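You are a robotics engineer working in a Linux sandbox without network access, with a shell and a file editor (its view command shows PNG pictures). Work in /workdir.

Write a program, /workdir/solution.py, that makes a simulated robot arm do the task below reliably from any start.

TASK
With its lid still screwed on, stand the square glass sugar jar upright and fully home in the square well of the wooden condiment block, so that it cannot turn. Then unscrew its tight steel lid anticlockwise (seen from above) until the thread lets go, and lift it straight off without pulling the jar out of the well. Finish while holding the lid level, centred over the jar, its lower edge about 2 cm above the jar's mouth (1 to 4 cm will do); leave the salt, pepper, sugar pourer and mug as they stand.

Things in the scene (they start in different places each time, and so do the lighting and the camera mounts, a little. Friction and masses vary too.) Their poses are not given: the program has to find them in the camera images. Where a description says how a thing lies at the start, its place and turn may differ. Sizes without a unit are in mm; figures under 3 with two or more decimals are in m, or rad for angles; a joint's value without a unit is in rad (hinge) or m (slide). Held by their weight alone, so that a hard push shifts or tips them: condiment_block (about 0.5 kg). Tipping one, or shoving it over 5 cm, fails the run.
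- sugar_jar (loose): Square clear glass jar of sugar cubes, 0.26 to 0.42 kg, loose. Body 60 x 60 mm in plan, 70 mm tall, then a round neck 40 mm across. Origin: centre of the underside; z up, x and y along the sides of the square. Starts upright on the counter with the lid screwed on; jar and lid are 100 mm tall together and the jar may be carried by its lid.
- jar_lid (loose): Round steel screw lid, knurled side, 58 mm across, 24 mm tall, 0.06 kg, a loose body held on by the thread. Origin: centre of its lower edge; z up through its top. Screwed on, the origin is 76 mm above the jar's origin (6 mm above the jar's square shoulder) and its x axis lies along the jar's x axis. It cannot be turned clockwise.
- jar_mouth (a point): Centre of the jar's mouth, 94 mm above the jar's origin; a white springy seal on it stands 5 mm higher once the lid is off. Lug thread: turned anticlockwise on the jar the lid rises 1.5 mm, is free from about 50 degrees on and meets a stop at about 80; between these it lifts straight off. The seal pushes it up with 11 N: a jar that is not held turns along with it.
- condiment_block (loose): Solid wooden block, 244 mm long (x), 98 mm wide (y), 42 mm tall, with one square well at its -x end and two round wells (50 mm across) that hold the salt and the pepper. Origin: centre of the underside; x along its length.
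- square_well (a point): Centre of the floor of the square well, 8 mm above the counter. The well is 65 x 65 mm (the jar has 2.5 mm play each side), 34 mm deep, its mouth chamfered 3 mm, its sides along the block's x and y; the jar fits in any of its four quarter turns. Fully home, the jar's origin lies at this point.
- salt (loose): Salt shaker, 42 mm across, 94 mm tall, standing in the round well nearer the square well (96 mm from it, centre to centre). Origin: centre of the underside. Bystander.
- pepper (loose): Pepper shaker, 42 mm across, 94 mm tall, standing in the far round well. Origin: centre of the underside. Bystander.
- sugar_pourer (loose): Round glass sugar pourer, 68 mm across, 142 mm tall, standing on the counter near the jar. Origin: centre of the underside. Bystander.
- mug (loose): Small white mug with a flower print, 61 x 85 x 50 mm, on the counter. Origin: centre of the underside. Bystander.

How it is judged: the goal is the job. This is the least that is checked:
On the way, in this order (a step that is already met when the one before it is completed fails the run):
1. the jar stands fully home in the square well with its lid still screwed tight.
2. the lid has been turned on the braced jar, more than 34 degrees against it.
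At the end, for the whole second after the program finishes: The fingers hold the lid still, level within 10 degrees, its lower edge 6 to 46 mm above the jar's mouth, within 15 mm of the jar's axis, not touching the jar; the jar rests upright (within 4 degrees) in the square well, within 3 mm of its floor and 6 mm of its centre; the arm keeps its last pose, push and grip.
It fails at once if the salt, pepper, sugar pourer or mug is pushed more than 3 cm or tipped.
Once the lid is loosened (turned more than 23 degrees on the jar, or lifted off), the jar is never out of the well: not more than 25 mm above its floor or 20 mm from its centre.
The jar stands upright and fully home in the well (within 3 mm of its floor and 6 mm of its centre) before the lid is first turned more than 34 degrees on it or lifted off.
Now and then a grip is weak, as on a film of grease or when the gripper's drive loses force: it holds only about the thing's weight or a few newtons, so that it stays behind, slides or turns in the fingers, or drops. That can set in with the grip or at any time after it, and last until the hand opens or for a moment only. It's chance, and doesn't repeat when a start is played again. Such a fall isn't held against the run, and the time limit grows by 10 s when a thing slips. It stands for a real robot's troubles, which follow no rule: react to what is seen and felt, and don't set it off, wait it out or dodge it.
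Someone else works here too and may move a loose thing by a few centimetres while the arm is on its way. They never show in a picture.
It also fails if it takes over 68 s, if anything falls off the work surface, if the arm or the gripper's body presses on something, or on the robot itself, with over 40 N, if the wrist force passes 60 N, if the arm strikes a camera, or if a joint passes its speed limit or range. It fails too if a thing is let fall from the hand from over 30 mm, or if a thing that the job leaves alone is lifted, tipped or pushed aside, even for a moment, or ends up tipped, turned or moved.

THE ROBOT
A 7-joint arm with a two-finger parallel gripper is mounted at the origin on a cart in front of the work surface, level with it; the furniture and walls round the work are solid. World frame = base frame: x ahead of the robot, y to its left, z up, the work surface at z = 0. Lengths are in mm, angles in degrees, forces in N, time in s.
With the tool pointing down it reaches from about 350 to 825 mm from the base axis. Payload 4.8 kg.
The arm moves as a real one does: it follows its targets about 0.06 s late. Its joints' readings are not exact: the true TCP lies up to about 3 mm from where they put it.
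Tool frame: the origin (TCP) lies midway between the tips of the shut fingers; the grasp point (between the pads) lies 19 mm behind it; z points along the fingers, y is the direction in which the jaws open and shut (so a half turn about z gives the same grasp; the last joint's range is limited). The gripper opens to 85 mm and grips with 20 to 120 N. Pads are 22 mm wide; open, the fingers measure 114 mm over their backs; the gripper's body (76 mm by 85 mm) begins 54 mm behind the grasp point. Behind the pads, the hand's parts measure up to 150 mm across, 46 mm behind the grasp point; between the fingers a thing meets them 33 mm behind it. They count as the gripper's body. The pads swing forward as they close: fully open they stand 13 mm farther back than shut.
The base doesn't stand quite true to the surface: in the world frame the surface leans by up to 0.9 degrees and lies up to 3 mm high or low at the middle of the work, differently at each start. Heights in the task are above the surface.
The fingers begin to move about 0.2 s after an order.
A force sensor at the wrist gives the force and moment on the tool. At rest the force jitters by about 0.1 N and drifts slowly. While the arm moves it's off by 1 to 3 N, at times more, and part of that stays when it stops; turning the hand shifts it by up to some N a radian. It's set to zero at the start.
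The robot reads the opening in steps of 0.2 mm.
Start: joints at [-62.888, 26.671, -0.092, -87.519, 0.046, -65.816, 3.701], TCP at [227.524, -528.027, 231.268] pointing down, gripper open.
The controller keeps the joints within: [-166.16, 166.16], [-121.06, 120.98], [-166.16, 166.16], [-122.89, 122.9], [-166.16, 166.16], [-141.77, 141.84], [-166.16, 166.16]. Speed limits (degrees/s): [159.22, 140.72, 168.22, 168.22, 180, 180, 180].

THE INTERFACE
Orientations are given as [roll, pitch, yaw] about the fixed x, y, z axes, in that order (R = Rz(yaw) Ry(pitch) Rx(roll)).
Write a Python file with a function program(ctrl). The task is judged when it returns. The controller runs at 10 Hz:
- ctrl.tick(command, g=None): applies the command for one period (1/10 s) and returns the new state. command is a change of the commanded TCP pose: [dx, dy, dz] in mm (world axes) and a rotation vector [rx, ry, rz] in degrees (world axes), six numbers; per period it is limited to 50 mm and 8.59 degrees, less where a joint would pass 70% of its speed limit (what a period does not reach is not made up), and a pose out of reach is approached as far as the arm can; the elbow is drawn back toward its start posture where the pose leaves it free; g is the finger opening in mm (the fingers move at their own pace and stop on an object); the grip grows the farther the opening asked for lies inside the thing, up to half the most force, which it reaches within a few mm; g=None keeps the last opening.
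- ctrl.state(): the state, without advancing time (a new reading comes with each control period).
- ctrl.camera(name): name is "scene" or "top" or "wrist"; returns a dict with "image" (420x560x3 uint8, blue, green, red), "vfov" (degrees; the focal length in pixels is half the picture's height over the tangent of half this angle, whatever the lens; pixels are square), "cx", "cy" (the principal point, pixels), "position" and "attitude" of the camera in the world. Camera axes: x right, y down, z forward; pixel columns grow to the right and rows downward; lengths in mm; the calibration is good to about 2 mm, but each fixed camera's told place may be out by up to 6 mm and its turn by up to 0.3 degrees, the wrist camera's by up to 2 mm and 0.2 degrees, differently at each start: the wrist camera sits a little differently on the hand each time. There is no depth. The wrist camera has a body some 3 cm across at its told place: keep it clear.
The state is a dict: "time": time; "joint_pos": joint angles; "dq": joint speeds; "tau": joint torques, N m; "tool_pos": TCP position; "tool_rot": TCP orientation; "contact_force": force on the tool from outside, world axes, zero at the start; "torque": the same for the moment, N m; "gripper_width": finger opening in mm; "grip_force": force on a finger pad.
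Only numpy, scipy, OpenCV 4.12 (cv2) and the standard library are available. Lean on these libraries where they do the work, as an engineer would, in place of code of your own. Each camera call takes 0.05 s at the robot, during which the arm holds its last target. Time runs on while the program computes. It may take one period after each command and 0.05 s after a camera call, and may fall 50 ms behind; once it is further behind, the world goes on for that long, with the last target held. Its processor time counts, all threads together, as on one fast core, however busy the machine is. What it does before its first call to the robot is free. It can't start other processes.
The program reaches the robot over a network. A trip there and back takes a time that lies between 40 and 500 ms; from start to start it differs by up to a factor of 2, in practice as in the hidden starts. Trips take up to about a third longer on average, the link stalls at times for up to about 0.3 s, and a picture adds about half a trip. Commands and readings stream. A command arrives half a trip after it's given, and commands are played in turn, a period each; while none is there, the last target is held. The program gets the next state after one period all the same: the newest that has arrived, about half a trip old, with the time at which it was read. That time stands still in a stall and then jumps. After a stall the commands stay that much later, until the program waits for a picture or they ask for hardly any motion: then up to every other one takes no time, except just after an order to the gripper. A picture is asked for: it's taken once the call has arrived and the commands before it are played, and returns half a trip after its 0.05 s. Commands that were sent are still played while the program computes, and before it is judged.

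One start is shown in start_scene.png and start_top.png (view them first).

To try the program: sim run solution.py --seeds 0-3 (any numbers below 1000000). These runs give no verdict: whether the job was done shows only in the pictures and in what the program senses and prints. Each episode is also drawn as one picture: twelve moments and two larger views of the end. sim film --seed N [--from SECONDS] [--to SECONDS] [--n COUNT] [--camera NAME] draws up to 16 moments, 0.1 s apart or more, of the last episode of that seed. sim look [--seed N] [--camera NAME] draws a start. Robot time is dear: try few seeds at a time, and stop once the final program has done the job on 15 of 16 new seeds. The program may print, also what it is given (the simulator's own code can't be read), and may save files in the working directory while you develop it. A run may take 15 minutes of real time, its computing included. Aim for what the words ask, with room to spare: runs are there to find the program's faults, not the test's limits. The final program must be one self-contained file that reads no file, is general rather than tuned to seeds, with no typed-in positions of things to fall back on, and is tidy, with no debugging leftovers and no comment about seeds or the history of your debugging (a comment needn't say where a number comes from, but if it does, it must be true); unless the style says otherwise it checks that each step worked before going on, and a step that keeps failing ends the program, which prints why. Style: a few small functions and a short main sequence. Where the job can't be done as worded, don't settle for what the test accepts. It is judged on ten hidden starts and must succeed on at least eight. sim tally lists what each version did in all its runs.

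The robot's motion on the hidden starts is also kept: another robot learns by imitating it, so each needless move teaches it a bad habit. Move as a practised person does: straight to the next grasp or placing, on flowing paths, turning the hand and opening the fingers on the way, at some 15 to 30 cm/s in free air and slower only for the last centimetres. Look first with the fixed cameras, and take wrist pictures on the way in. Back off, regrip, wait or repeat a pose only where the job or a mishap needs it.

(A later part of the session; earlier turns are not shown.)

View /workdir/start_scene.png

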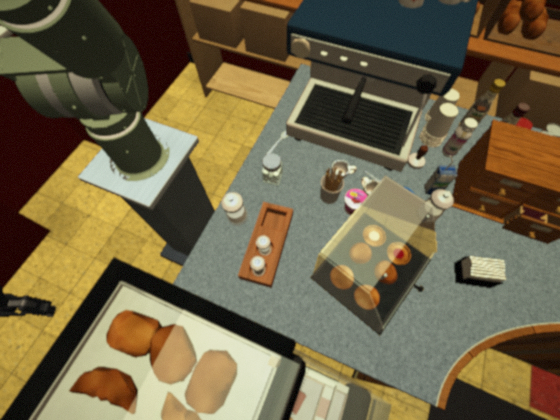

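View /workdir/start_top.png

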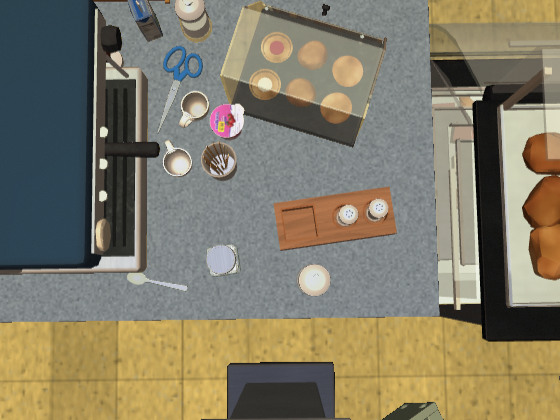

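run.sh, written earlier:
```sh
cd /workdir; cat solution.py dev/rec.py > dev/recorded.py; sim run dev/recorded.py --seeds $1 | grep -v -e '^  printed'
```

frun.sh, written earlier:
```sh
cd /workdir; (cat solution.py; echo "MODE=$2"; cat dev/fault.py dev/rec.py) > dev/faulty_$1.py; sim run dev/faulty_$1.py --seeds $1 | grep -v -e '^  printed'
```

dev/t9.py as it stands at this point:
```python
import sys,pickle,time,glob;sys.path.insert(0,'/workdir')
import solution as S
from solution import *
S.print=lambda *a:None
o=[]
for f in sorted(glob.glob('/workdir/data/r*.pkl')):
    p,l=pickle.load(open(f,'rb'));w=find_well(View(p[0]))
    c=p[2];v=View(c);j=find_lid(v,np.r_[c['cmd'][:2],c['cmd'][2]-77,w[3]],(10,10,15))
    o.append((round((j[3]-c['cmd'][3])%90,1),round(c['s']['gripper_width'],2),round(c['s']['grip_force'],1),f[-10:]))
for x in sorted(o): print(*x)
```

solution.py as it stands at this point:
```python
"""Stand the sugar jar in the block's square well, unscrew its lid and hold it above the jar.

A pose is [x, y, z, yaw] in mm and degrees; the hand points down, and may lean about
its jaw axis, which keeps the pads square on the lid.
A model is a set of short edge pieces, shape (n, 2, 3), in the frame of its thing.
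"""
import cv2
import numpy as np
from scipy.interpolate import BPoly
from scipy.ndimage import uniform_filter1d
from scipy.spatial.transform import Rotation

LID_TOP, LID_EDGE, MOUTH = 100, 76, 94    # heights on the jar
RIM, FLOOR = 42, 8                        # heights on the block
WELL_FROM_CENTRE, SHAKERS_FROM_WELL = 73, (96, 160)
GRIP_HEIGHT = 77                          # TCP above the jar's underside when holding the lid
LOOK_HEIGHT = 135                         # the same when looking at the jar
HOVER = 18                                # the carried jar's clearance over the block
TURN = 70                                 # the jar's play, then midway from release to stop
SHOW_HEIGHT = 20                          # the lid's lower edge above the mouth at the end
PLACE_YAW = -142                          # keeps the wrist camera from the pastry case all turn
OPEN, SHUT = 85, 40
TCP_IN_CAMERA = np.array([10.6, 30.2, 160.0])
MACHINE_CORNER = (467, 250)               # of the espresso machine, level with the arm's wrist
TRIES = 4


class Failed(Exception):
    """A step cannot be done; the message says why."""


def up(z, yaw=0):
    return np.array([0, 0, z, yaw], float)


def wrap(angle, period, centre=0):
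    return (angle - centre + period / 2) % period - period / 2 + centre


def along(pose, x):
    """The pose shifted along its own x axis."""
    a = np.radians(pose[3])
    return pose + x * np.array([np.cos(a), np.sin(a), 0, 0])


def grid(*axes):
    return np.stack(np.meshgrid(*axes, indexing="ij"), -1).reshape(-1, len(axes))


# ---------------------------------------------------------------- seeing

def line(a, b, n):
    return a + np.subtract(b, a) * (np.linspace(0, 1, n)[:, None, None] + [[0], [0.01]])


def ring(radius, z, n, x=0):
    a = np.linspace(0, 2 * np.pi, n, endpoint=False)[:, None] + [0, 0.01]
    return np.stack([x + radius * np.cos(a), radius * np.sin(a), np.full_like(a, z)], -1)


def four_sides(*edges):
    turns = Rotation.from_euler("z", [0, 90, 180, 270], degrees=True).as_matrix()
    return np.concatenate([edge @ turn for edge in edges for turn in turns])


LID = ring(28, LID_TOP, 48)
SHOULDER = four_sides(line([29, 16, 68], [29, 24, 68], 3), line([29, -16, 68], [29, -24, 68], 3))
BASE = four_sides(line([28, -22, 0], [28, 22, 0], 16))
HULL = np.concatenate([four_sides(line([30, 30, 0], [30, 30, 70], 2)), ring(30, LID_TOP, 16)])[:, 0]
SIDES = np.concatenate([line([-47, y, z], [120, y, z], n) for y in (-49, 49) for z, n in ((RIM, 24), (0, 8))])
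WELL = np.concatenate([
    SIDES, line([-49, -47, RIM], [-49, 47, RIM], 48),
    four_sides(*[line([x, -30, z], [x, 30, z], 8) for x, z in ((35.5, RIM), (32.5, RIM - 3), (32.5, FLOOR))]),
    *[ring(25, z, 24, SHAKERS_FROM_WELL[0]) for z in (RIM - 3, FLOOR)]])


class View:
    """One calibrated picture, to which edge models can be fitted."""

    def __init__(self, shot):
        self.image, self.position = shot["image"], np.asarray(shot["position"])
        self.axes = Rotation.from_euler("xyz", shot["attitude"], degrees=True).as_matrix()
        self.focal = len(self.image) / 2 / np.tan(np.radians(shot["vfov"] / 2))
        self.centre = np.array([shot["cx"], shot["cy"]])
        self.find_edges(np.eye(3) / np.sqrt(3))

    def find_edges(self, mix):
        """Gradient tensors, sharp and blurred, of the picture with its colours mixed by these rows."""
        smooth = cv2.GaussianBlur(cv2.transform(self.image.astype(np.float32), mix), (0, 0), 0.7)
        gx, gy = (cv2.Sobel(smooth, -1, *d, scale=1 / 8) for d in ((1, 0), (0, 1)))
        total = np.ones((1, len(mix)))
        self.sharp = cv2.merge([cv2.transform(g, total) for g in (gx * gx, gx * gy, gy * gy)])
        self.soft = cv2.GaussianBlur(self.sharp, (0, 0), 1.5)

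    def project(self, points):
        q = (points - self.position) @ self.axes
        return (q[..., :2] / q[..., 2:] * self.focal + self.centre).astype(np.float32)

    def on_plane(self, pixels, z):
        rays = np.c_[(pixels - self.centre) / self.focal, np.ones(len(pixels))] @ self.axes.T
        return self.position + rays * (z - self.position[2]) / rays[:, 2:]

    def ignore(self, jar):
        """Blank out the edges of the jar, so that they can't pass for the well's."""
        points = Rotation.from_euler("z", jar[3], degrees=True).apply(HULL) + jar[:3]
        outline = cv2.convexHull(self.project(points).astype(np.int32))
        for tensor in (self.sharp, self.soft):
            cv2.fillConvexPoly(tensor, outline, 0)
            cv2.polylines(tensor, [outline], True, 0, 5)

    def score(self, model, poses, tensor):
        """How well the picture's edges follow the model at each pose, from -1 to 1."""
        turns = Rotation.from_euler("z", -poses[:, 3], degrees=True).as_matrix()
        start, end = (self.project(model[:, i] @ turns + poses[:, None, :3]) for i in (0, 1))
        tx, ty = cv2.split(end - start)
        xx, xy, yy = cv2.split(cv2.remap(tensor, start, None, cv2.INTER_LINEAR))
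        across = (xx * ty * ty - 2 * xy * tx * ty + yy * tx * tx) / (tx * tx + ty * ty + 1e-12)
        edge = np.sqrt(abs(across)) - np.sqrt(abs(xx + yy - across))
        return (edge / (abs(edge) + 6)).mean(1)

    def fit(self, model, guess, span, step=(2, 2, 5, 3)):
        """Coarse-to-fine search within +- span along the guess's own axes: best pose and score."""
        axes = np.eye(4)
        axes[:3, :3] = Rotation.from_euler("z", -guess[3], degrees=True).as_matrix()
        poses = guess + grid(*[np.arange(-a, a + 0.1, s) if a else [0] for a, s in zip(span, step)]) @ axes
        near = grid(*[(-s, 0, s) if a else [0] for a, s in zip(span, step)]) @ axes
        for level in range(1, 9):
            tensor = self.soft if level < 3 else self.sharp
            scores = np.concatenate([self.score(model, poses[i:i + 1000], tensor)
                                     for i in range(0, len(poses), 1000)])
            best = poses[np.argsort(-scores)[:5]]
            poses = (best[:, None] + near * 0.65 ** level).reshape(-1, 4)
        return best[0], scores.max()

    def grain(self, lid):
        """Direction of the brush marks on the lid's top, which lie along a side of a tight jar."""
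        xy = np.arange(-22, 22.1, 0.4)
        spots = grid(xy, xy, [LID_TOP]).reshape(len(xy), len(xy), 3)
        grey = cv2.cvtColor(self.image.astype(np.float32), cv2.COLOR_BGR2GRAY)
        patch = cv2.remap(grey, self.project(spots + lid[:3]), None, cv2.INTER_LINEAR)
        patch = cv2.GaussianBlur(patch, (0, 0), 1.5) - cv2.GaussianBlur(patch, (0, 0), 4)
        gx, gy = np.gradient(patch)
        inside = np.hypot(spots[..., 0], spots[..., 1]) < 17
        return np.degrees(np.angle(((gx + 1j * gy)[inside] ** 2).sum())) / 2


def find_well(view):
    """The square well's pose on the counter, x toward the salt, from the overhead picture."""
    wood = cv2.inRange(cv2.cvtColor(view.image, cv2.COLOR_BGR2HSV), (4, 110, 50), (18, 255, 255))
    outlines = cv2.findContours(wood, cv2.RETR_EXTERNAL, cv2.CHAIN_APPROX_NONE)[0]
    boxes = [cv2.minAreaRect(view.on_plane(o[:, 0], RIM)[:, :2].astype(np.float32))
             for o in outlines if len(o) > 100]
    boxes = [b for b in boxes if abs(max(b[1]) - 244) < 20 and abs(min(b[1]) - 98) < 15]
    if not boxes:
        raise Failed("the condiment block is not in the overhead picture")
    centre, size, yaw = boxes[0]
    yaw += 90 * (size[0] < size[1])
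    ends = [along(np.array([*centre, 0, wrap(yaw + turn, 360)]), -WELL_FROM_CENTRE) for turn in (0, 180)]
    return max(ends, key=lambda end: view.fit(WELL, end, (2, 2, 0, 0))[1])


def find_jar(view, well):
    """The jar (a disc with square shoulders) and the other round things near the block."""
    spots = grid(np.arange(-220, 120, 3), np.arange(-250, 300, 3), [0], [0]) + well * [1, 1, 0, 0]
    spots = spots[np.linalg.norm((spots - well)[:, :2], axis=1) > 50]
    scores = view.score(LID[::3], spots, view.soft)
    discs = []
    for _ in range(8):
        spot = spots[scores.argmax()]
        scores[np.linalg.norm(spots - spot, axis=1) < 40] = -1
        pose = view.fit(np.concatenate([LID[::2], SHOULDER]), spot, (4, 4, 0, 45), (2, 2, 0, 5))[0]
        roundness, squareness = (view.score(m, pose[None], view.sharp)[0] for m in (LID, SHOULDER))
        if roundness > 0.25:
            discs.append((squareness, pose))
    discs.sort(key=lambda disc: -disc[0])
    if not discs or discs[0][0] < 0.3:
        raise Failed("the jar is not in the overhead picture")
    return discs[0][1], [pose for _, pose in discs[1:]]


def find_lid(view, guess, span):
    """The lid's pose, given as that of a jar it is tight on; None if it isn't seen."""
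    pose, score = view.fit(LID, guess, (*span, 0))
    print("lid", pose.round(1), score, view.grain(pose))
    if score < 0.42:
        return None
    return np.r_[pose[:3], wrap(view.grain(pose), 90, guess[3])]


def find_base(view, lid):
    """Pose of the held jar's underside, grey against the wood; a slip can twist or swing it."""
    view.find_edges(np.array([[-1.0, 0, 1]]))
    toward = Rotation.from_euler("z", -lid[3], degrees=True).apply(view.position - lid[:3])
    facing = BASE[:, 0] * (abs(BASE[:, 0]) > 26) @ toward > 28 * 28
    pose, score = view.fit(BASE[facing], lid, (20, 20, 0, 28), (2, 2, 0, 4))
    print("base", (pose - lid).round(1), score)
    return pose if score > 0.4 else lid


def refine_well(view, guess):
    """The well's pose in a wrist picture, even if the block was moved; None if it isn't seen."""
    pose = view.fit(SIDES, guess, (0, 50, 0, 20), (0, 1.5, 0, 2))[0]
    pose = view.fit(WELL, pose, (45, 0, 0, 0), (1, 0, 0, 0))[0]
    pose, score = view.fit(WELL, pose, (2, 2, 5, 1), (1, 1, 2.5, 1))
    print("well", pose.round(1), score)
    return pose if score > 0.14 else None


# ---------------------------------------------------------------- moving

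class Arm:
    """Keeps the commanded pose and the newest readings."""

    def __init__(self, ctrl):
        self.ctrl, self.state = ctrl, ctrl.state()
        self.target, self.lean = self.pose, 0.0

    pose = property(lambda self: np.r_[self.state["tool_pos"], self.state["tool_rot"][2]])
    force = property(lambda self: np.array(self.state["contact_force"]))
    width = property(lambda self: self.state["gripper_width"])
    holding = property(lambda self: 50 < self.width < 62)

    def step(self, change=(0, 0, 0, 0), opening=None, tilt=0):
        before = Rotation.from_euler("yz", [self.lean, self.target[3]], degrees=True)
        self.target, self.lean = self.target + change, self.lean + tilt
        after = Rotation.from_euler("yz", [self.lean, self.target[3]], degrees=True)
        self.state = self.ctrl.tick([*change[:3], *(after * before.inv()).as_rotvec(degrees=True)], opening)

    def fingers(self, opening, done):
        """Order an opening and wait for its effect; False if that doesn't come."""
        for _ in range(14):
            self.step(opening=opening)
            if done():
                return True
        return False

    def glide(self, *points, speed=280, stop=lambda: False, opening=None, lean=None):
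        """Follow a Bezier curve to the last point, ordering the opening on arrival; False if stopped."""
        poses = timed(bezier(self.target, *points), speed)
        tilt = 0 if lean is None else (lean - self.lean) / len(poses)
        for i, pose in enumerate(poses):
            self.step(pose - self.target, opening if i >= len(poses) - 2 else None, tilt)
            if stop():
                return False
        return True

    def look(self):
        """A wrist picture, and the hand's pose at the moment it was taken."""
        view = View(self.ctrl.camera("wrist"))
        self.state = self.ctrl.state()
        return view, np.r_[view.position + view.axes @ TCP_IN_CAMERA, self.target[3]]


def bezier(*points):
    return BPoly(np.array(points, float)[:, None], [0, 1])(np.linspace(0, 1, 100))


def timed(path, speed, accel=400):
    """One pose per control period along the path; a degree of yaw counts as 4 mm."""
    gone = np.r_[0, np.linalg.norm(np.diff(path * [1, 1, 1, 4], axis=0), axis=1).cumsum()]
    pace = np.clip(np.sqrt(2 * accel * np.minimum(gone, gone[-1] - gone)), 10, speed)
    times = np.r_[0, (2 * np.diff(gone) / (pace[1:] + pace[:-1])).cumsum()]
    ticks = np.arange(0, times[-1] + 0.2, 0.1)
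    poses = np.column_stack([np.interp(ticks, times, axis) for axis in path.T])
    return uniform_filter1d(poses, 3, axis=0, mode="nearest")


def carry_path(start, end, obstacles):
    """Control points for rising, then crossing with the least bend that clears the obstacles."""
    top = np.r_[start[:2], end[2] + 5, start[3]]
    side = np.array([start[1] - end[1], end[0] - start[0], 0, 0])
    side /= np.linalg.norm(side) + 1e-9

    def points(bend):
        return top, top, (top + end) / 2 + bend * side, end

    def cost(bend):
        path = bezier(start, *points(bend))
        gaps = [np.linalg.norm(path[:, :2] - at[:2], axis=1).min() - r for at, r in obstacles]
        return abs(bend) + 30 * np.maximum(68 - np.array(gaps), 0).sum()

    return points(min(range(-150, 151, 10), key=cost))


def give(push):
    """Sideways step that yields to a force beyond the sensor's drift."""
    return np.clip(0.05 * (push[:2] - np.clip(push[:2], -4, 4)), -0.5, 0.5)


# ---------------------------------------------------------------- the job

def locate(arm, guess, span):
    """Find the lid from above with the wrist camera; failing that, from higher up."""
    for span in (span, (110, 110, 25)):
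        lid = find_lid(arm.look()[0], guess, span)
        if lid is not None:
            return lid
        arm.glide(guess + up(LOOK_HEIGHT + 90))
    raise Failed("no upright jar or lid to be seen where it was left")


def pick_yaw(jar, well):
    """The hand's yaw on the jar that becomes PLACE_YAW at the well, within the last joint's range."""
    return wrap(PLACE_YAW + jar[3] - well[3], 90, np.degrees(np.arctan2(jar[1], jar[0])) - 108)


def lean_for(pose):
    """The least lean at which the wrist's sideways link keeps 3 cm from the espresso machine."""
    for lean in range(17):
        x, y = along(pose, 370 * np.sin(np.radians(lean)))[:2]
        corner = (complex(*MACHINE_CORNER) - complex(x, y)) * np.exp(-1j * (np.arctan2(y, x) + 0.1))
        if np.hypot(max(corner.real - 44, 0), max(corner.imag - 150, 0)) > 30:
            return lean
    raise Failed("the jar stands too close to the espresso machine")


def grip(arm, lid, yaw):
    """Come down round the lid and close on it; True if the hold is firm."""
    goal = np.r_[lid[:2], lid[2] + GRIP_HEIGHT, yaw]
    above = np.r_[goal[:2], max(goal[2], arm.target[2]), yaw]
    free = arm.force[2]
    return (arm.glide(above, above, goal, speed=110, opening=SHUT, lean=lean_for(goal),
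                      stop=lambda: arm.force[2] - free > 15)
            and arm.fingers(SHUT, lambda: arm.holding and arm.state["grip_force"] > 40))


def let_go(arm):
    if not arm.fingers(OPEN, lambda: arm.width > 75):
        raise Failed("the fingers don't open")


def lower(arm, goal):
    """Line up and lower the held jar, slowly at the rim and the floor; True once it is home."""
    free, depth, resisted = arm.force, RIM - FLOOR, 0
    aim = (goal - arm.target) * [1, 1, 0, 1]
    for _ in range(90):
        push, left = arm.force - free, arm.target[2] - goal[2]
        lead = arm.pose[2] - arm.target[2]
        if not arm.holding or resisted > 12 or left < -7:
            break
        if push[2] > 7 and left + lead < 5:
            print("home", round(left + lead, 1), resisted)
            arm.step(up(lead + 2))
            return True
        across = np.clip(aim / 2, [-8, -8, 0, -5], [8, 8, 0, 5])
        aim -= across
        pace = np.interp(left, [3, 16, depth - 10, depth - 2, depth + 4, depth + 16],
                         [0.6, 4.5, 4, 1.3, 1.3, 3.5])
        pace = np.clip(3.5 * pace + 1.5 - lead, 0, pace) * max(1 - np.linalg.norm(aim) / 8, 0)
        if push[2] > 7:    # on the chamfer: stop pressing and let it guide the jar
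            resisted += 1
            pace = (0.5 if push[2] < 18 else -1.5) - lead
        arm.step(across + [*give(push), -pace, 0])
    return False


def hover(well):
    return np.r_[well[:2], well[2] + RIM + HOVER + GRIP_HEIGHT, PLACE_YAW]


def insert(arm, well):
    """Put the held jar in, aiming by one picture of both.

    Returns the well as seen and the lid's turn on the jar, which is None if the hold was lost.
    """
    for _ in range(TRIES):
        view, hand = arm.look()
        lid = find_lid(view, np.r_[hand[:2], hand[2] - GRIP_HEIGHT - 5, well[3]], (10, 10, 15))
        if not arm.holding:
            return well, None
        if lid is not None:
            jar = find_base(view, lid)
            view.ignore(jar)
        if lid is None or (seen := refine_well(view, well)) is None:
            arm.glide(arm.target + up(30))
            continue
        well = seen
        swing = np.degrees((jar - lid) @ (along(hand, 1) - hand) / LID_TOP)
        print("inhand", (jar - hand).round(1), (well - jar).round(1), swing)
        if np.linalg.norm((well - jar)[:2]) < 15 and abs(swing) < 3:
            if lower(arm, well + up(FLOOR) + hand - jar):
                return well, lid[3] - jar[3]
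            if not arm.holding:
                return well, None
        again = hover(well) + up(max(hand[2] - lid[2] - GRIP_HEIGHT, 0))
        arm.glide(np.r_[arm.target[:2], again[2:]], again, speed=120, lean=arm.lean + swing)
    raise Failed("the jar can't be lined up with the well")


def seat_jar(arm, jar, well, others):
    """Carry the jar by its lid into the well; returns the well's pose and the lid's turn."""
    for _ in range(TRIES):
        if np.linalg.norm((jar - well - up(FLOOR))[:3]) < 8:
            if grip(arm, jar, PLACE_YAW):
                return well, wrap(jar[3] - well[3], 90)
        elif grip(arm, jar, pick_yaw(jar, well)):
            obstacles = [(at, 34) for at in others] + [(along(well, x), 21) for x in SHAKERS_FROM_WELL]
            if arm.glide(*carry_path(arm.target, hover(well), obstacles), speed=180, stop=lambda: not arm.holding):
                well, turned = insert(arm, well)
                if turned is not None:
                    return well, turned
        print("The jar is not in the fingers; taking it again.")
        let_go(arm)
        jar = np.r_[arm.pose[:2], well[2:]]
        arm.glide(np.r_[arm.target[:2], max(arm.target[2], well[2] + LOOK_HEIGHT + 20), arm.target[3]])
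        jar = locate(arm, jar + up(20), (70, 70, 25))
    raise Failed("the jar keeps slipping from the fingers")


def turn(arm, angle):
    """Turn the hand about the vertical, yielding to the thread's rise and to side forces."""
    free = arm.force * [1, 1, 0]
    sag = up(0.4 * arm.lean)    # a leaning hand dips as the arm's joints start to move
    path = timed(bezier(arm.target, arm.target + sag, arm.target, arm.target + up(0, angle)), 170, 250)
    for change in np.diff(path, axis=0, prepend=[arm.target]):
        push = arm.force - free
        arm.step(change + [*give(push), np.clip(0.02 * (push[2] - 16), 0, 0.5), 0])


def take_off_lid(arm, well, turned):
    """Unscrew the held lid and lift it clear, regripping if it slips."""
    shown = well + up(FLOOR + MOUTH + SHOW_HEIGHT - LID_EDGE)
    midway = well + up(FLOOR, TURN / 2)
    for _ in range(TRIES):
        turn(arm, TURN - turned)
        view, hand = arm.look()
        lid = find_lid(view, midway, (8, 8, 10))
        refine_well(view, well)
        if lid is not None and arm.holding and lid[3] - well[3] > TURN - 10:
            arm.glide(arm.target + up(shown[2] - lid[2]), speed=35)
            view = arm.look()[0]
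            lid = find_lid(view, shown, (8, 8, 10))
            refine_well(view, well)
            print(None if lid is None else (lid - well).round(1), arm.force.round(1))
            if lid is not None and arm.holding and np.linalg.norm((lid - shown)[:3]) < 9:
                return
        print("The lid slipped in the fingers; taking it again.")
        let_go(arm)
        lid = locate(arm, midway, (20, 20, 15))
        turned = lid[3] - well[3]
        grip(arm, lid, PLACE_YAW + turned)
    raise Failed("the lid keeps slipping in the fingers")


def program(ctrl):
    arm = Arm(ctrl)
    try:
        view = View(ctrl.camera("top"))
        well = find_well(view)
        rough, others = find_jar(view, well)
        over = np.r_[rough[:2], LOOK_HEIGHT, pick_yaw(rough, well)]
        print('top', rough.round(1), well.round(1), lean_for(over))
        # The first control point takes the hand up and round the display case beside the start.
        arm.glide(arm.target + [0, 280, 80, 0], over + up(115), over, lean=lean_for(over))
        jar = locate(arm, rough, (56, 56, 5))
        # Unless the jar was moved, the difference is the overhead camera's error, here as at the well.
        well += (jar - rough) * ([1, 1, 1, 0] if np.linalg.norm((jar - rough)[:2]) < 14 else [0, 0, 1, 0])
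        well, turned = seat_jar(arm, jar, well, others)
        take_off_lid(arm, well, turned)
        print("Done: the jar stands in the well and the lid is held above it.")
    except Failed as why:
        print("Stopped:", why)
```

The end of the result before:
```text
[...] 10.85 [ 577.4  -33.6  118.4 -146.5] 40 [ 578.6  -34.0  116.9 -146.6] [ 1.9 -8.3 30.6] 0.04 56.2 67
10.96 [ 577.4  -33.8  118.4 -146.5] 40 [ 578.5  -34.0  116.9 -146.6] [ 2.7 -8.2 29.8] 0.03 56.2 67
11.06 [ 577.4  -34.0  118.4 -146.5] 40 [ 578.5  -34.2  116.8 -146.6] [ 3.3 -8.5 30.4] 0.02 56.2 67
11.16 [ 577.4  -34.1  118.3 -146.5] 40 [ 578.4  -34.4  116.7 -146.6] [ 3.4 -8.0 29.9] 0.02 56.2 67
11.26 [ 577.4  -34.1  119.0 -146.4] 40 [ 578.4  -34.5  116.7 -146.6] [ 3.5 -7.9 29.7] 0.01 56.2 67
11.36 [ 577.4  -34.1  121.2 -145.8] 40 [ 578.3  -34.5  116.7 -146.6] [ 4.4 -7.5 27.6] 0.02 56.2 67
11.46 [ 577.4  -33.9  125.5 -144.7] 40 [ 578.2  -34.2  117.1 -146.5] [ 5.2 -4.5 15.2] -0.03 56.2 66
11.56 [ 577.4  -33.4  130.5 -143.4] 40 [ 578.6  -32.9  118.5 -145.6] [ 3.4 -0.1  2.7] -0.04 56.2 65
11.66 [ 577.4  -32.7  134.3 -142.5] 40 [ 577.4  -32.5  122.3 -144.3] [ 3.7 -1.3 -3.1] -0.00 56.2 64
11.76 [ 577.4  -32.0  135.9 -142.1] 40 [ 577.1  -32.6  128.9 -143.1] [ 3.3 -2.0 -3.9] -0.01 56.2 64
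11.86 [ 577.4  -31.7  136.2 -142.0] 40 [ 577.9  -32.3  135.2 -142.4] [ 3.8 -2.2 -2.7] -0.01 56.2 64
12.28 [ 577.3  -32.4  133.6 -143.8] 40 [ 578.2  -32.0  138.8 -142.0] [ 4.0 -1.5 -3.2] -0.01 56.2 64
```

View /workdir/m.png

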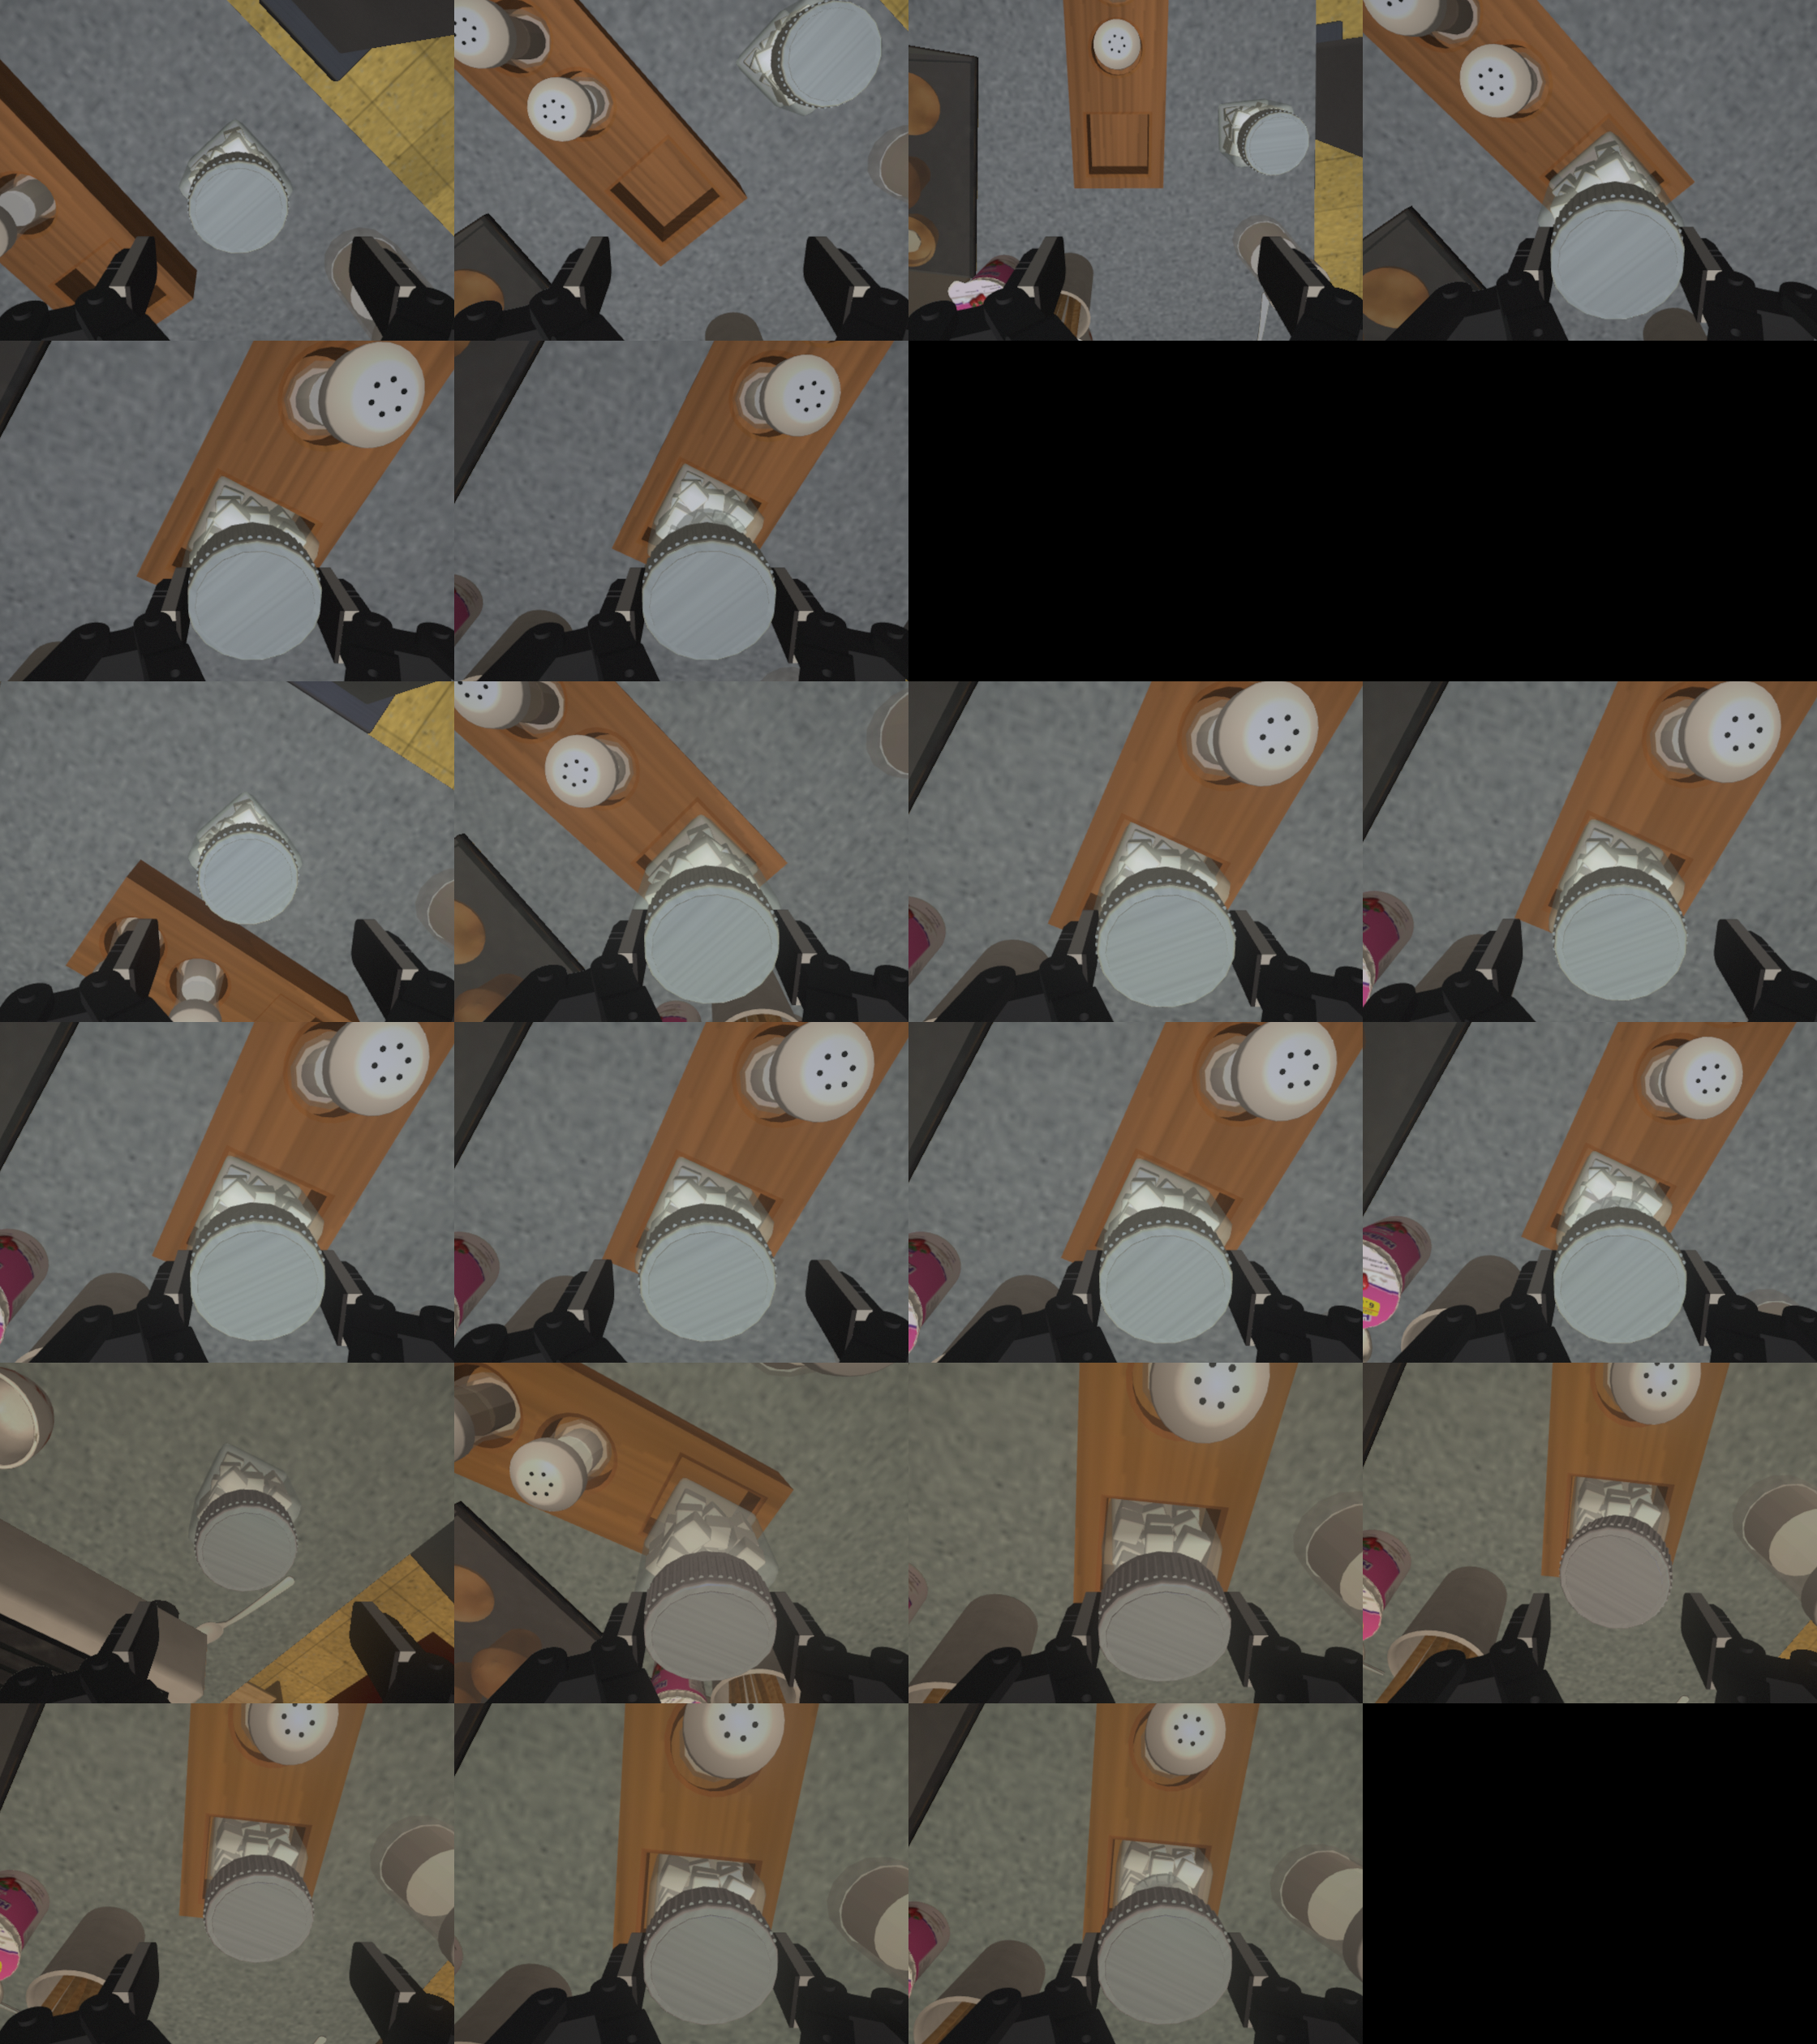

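```bash
cd /workdir; python3 - <<'E'
s=open('solution.py').read()
a=s.index("def lower(");b=s.index("def hover(")
s=s[:a]+'''def lower(arm, goal):
    """Line up and lower the held jar, slowly at the rim and the floor; True once it is home."""
    free, depth, borne = arm.force, RIM - FLOOR, 0
    aim = (goal - arm.target) * [1, 1, 0, 1]
    for _ in range(90):
        push, left = arm.force - free, arm.target[2] - goal[2]
        lead = arm.pose[2] - arm.target[2]
        borne = borne + 1 if push[2] > 2.2 else 0    # periods for which the block has had the weight
        if left + lead < 5 and (push[2] > 7 or borne > 4):
            print("home", round(left + lead, 1), borne)
            arm.step(up(lead + 2))
            return True
        if not arm.holding or borne > 12 or left < -7:
            break
        step = np.clip(aim / 2, [-8, -8, 0, -5], [8, 8, 0, 5])
        aim -= step
        pace = np.interp(left, [3, 14, depth - 10, depth - 2, depth + 4, depth + 16],
                         [0.6, 3.5, 3.5, 1.3, 1.3, 3.5])
        pace = np.clip(3.5 * pace + 1.5 - lead, 0, pace) * max(1 - np.linalg.norm(aim) / 8, 0)
        if borne and left + lead >= 5:    # on the chamfer, or slipped: stop pressing and give way
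            step[:2] += np.clip(0.15 * push[:2], -0.5, 0.5)
            pace = np.interp(push[2], [4, 20], [2, -3]) - lead
        arm.step(step - up(pace))
    return False


'''+s[b:]
a=s.index("def give(");b=s.index("# ---------------------------------------------------------------- the job")
s=s[:a]+s[b:]
a=s.index("        print(\"The jar is not in");b=s.index("def program(")
s=s[:a]+'''        print("The jar is not in the fingers; taking it again.")
        lost = np.r_[arm.pose[:2], well[2], arm.target[3]]
        let_go(arm)
        arm.glide(np.r_[arm.target[:2], lost[2] + LOOK_HEIGHT + 30, lost[3]], lost + up(LOOK_HEIGHT + 30))
        jar = locate(arm, lost + up(20), (70, 70, 25))
    raise Failed("the jar keeps slipping from the fingers")


def turn(arm, angle):
    """Turn the hand about the vertical, yielding to the thread's rise and to side forces."""
    free = arm.force * [1, 1, 0]
    sag = up(0.4 * arm.lean)    # a leaning hand dips as the arm's joints start to move
    path = timed(bezier(arm.target, arm.target + sag, arm.target, arm.target + up(0, angle)), 170, 250)
    for change in np.diff(path, axis=0, prepend=[arm.target]):
        push = arm.force - free
        excess = push - np.clip(push, [-4, -4, -np.inf], [4, 4, 16])
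        arm.step(change + [*np.clip(excess * [0.05, 0.05, 0.02], -0.5, 0.5), 0])


def lift_lid(arm, rise, shown):
    """Lift the lid straight off; True if it then hangs where it should, without the jar."""
    seat = arm.target

    def heavy():
        return arm.force[2] < -2.5

    if arm.glide(seat + up(rise), speed=35, stop=lambda: heavy() or not arm.holding):
        lid = find_lid(arm.look()[0], shown, (8, 8, 10))
        print(None if lid is None else (lid - shown).round(1), arm.force.round(1))
        if lid is not None and np.linalg.norm((lid - shown)[:3]) < 9 and arm.firm and not heavy():
            return True
    if arm.holding:
        arm.glide(seat + up(7), speed=20, stop=lambda: arm.force[2] > 5)
    return False


def take_off_lid(arm, well, turned):
    """Unscrew the held lid and lift it clear, regripping if it slips."""
    shown = well + up(FLOOR + MOUTH + SHOW_HEIGHT - LID_EDGE)
    midway = well + up(FLOOR, TURN / 2)
    for _ in range(TRIES):
        if turned < TURN - 5:
            turn(arm, TURN - turned)
        view, hand = arm.look()
        lid = find_lid(view, midway, (8, 8, 10))
        if lid is not None and lid[3] - well[3] > TURN - 10 and arm.firm:
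            if lift_lid(arm, shown[2] - lid[2] + hand[2] - arm.target[2], shown):
                return
        print("The lid has not come off in the fingers; taking it again.")
        let_go(arm)
        lid = locate(arm, midway, (20, 20, 15))
        turned = lid[3] - well[3]
        if not grip(arm, lid, PLACE_YAW + turned):
            turned = TURN
    raise Failed("the lid keeps slipping in the fingers")


'''+s[b:]
s=s.replace('''        if not grip(arm, lid, PLACE_YAW + turned):
            turned = TURN
''','''        grip(arm, lid, PLACE_YAW + turned)
''').replace("        if turned < TURN - 5:","        if turned < TURN - 5 and arm.firm:")
s=s.replace("        arm.glide(guess + up(LOOK_HEIGHT + 90))","        arm.glide(np.r_[arm.target[:2], guess[2] + LOOK_HEIGHT + 90, arm.target[3]])")
s=s.replace('''    width = property(lambda self: self.state["gripper_width"])
    holding = property(lambda self: 50 < self.width < 62)
''','''    width = property(lambda self: self.state["gripper_width"])
    holding = property(lambda self: 50 < self.width < 62)
    firm = property(lambda self: self.holding and self.state["grip_force"] > 40)
''').replace('''lambda: arm.holding and arm.state["grip_force"] > 40''','lambda: arm.firm')
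open('solution.py','w').write(s)
E
python3 - <<'E'
import pickle,glob,numpy as np
for f in sorted(glob.glob('/workdir/data/r*.pkl')):
    p,l=pickle.load(open(f,'rb'));print(f[-10:],np.round([s['contact_force'][2] for c,g,s in l[-8:]],1),p[-1]['s']['contact_force'][2].round(1))
E
bash dev/frun.sh 6 "('lower',14,5,61)"; bash dev/frun.sh 5 "('moved',0,0,0)"; bash dev/frun.sh 11 "('carry_path',7,3,61)"
```

```text
r23874.pkl [-0.9 -1.  -0.7 -0.2 -0.8 -0.6 -0.8 -0.7] -0.7
r24901.pkl [-1.  -0.6 -0.2 -0.6  0.2 -0.4 -0.3  0.2] -0.4
r26567.pkl [-0.7  0.1 -0.2 -0.1 -0.6 -0.2 -0.8 -0.2] -0.4
r32794.pkl [-1.  -1.3 -1.  -0.4 -0.7 -0.6 -0.7 -0.6] -0.5
r37638.pkl [-1.7 -0.5 -0.8 -1.3 -1.  -1.2 -0.5 -0.8] -0.8
r39655.pkl [-1.2 -1.  -0.9 -0.5 -0.4 -0.3 -0.5 -0.9] -0.2
r39993.pkl [-0.6 -0.1 -0.5 -1.1 -0.6 -0.5 -0.8 -0.8] -0.6
r43500.pkl [-1.3 -0.2 -0.7 -0.5 -1.  -1.3 -0.5 -1. ] -0.7
r48111.pkl [-2.3 -0.6 -0.7  0.2 -0.5 -0.  -0.7 -0.1] -0.6
r55426.pkl [-3.5 -3.8  0.5  0.5  0.2 -0.3 -0.1 10.7] -3.8
r57711.pkl [-0.9 -0.9 -0.6 -0.5 -0.4 -1.  -1.  -0.5] -0.6
r60834.pkl [-0.7 -0.5 -0.2  0.1 -0.6 -0.8 -0.  -0.2] -0.6
r70630.pkl [-0.8 -0.5 -1.2 -0.7 -0.4 -1.  -1.3 -1.3] -0.5
r71231.pkl [-1.  -1.  -0.8 -0.3 -0.4 -0.4 -0.8 -0.5] -0.8
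r74383.pkl [-1.4  0.2 -0.6 -0.9 -1.1 -0.9 -0.3 -0.4] -0.6
seed 6: ran (19.27 s, 0.35 s of it while the program computed)
  peaks (forces smoothed over 0.04 s; joint_speed as a share of its limit): {'wrist_N': 15.22, 'joint_speed': 0.37}
    top [ 484.8 -123.2    0.    18.5] [612.5 -62.7   0.  -93.4] 0
    lid [ 485.5 -123.7    6.5   18.5] 0.6854553 -71.282486
    lid [613.  -61.7  67.7 -93.4] 0.7381334 85.19277
    base [-0.5  0.3  0.   0.6] 0.70022315
    well [615.1 -61.6   4.2 -93.6] 0.2673424
    inhand [ -0.8   0.9 -77.4  47.8] [  2.6  -0.2 -63.5   0.5] 0.13503928502570475
    FAULT ('lower', 14, 5, 61) 8.6417
    The jar is not in the fingers; taking it again.
    lid [ 617.5  -60.    13.5 -141.5] 0.6621354 85.974915
    lid [616.2 -62.7  12.4 -58.6] 0.6941007 -24.31852
    lid [617.7 -60.9  51.9 -93.6] 0.6999801 -24.489307
    [  2.6   0.7   1.8 -20.9] [ 0.2 -0.4 -0.6]
    Done: the jar stands in the well and the lid is held above it.
    REC 55426
seed 6 drawn, picture: /workdir/pics/film_48_6.png
1 run
seed 5: ran (20.61 s, 0.42 s of it while the program computed)
  peaks (forces smoothed over 0.04 s; joint_speed as a share of its limit): {'wrist_N': 20.52, 'joint_speed': 0.33}
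    top [ 468.3 -110.1    0.    41. ] [561.   -5.4   0.  -90.4] 0
    lid [447.4 -90.3   0.4  41. ] 0.6785142 -61.73745
    lid [561.5  -3.7  63.5 -90.4] 0.7391927 89.036705
    base [ 1.3  1.3  0.  -1.2] 0.64040136
    well [577.6 -31.7  -0.3 -96.5] 0.27830184
    inhand [  1.4   2.  -76.8  49.9] [ 14.9 -29.3 -63.8  -4.4] -1.0191148547063227
    lid [578.2 -31.6  58.4 -96.5] 0.7130429 88.437454
    base [-0.9  0.   0.  -0.3] 0.6341506
    well [577.3 -31.8  -0.8 -96.2] 0.27649587
    inhand [ -0.1   1.2 -77.6  50.1] [  0.   -0.2 -59.3  -4.3] 0.407698058500983
    lid [578.5 -32.   62.2 -96.2] 0.71093917 88.564514
    base [-0.2  0.4  0.  -1.2] 0.6223693
    well [577.3 -32.2  -1.2 -96.2] 0.28403753
    inhand [  0.4   1.6 -77.4  49.4] [ -0.9  -0.6 -63.4  -3.6] -0.07134293254694149
    home 2.1 1
    lid [575.6 -35.8   9.  -61.2] 0.6780725 -26.799276
    lid [576.5 -33.   45.7 -96.2] 0.69853735 -26.814585
    [ -0.8  -0.9   0.9 -20.6] [ 0.6 -0.1 -0.5]
    Done: the jar stands in the well and the lid is held above it.
    REC 32794
seed 5 drawn, picture: /workdir/pics/film_49_5.png
1 run
seed 11: ran (22.84 s, 0.4 s of it while the program computed)
  peaks (forces smoothed over 0.04 s; joint_speed as a share of its limit): {'wrist_N': 11.9, 'joint_speed': 0.36}
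    top [508.6  44.7   0.    8.3] [ 542.4  -87.8    0.  -103.5] 0
    lid [518.   46.5  -2.4   8.3] 0.71366674 -81.56969
    FAULT ('carry_path', 7, 3, 61) 6.35
    The jar is not in the fingers; taking it again.
    lid [ 539.8    7.    -2.3 -139.6] 0.71205217 -88.165924
    lid [ 551.5  -86.2   49.7 -103.5] 0.7098203 72.88312
    base [-1.1  0.6  0.   0.2] 0.7178639
    well [ 552.9  -86.4   -1.7 -103.3] 0.21517636
    inhand [ -1.    1.8 -84.8  35.1] [  2.5  -0.9 -51.4   3.6] 0.2722457546780593
    home 0.1 1
    lid [551.5 -90.2   6.4 -68.3] 0.6875219 -33.212578
    lid [ 553.8  -88.7   45.3 -103.3] 0.680167 -32.960144
    [  0.9  -2.3   1.  -19.6] [ 0.  -0.2 -0.4]
    Done: the jar stands in the well and the lid is held above it.
    REC 26567
seed 11 drawn, picture: /workdir/pics/film_50_11.png
1 run
```

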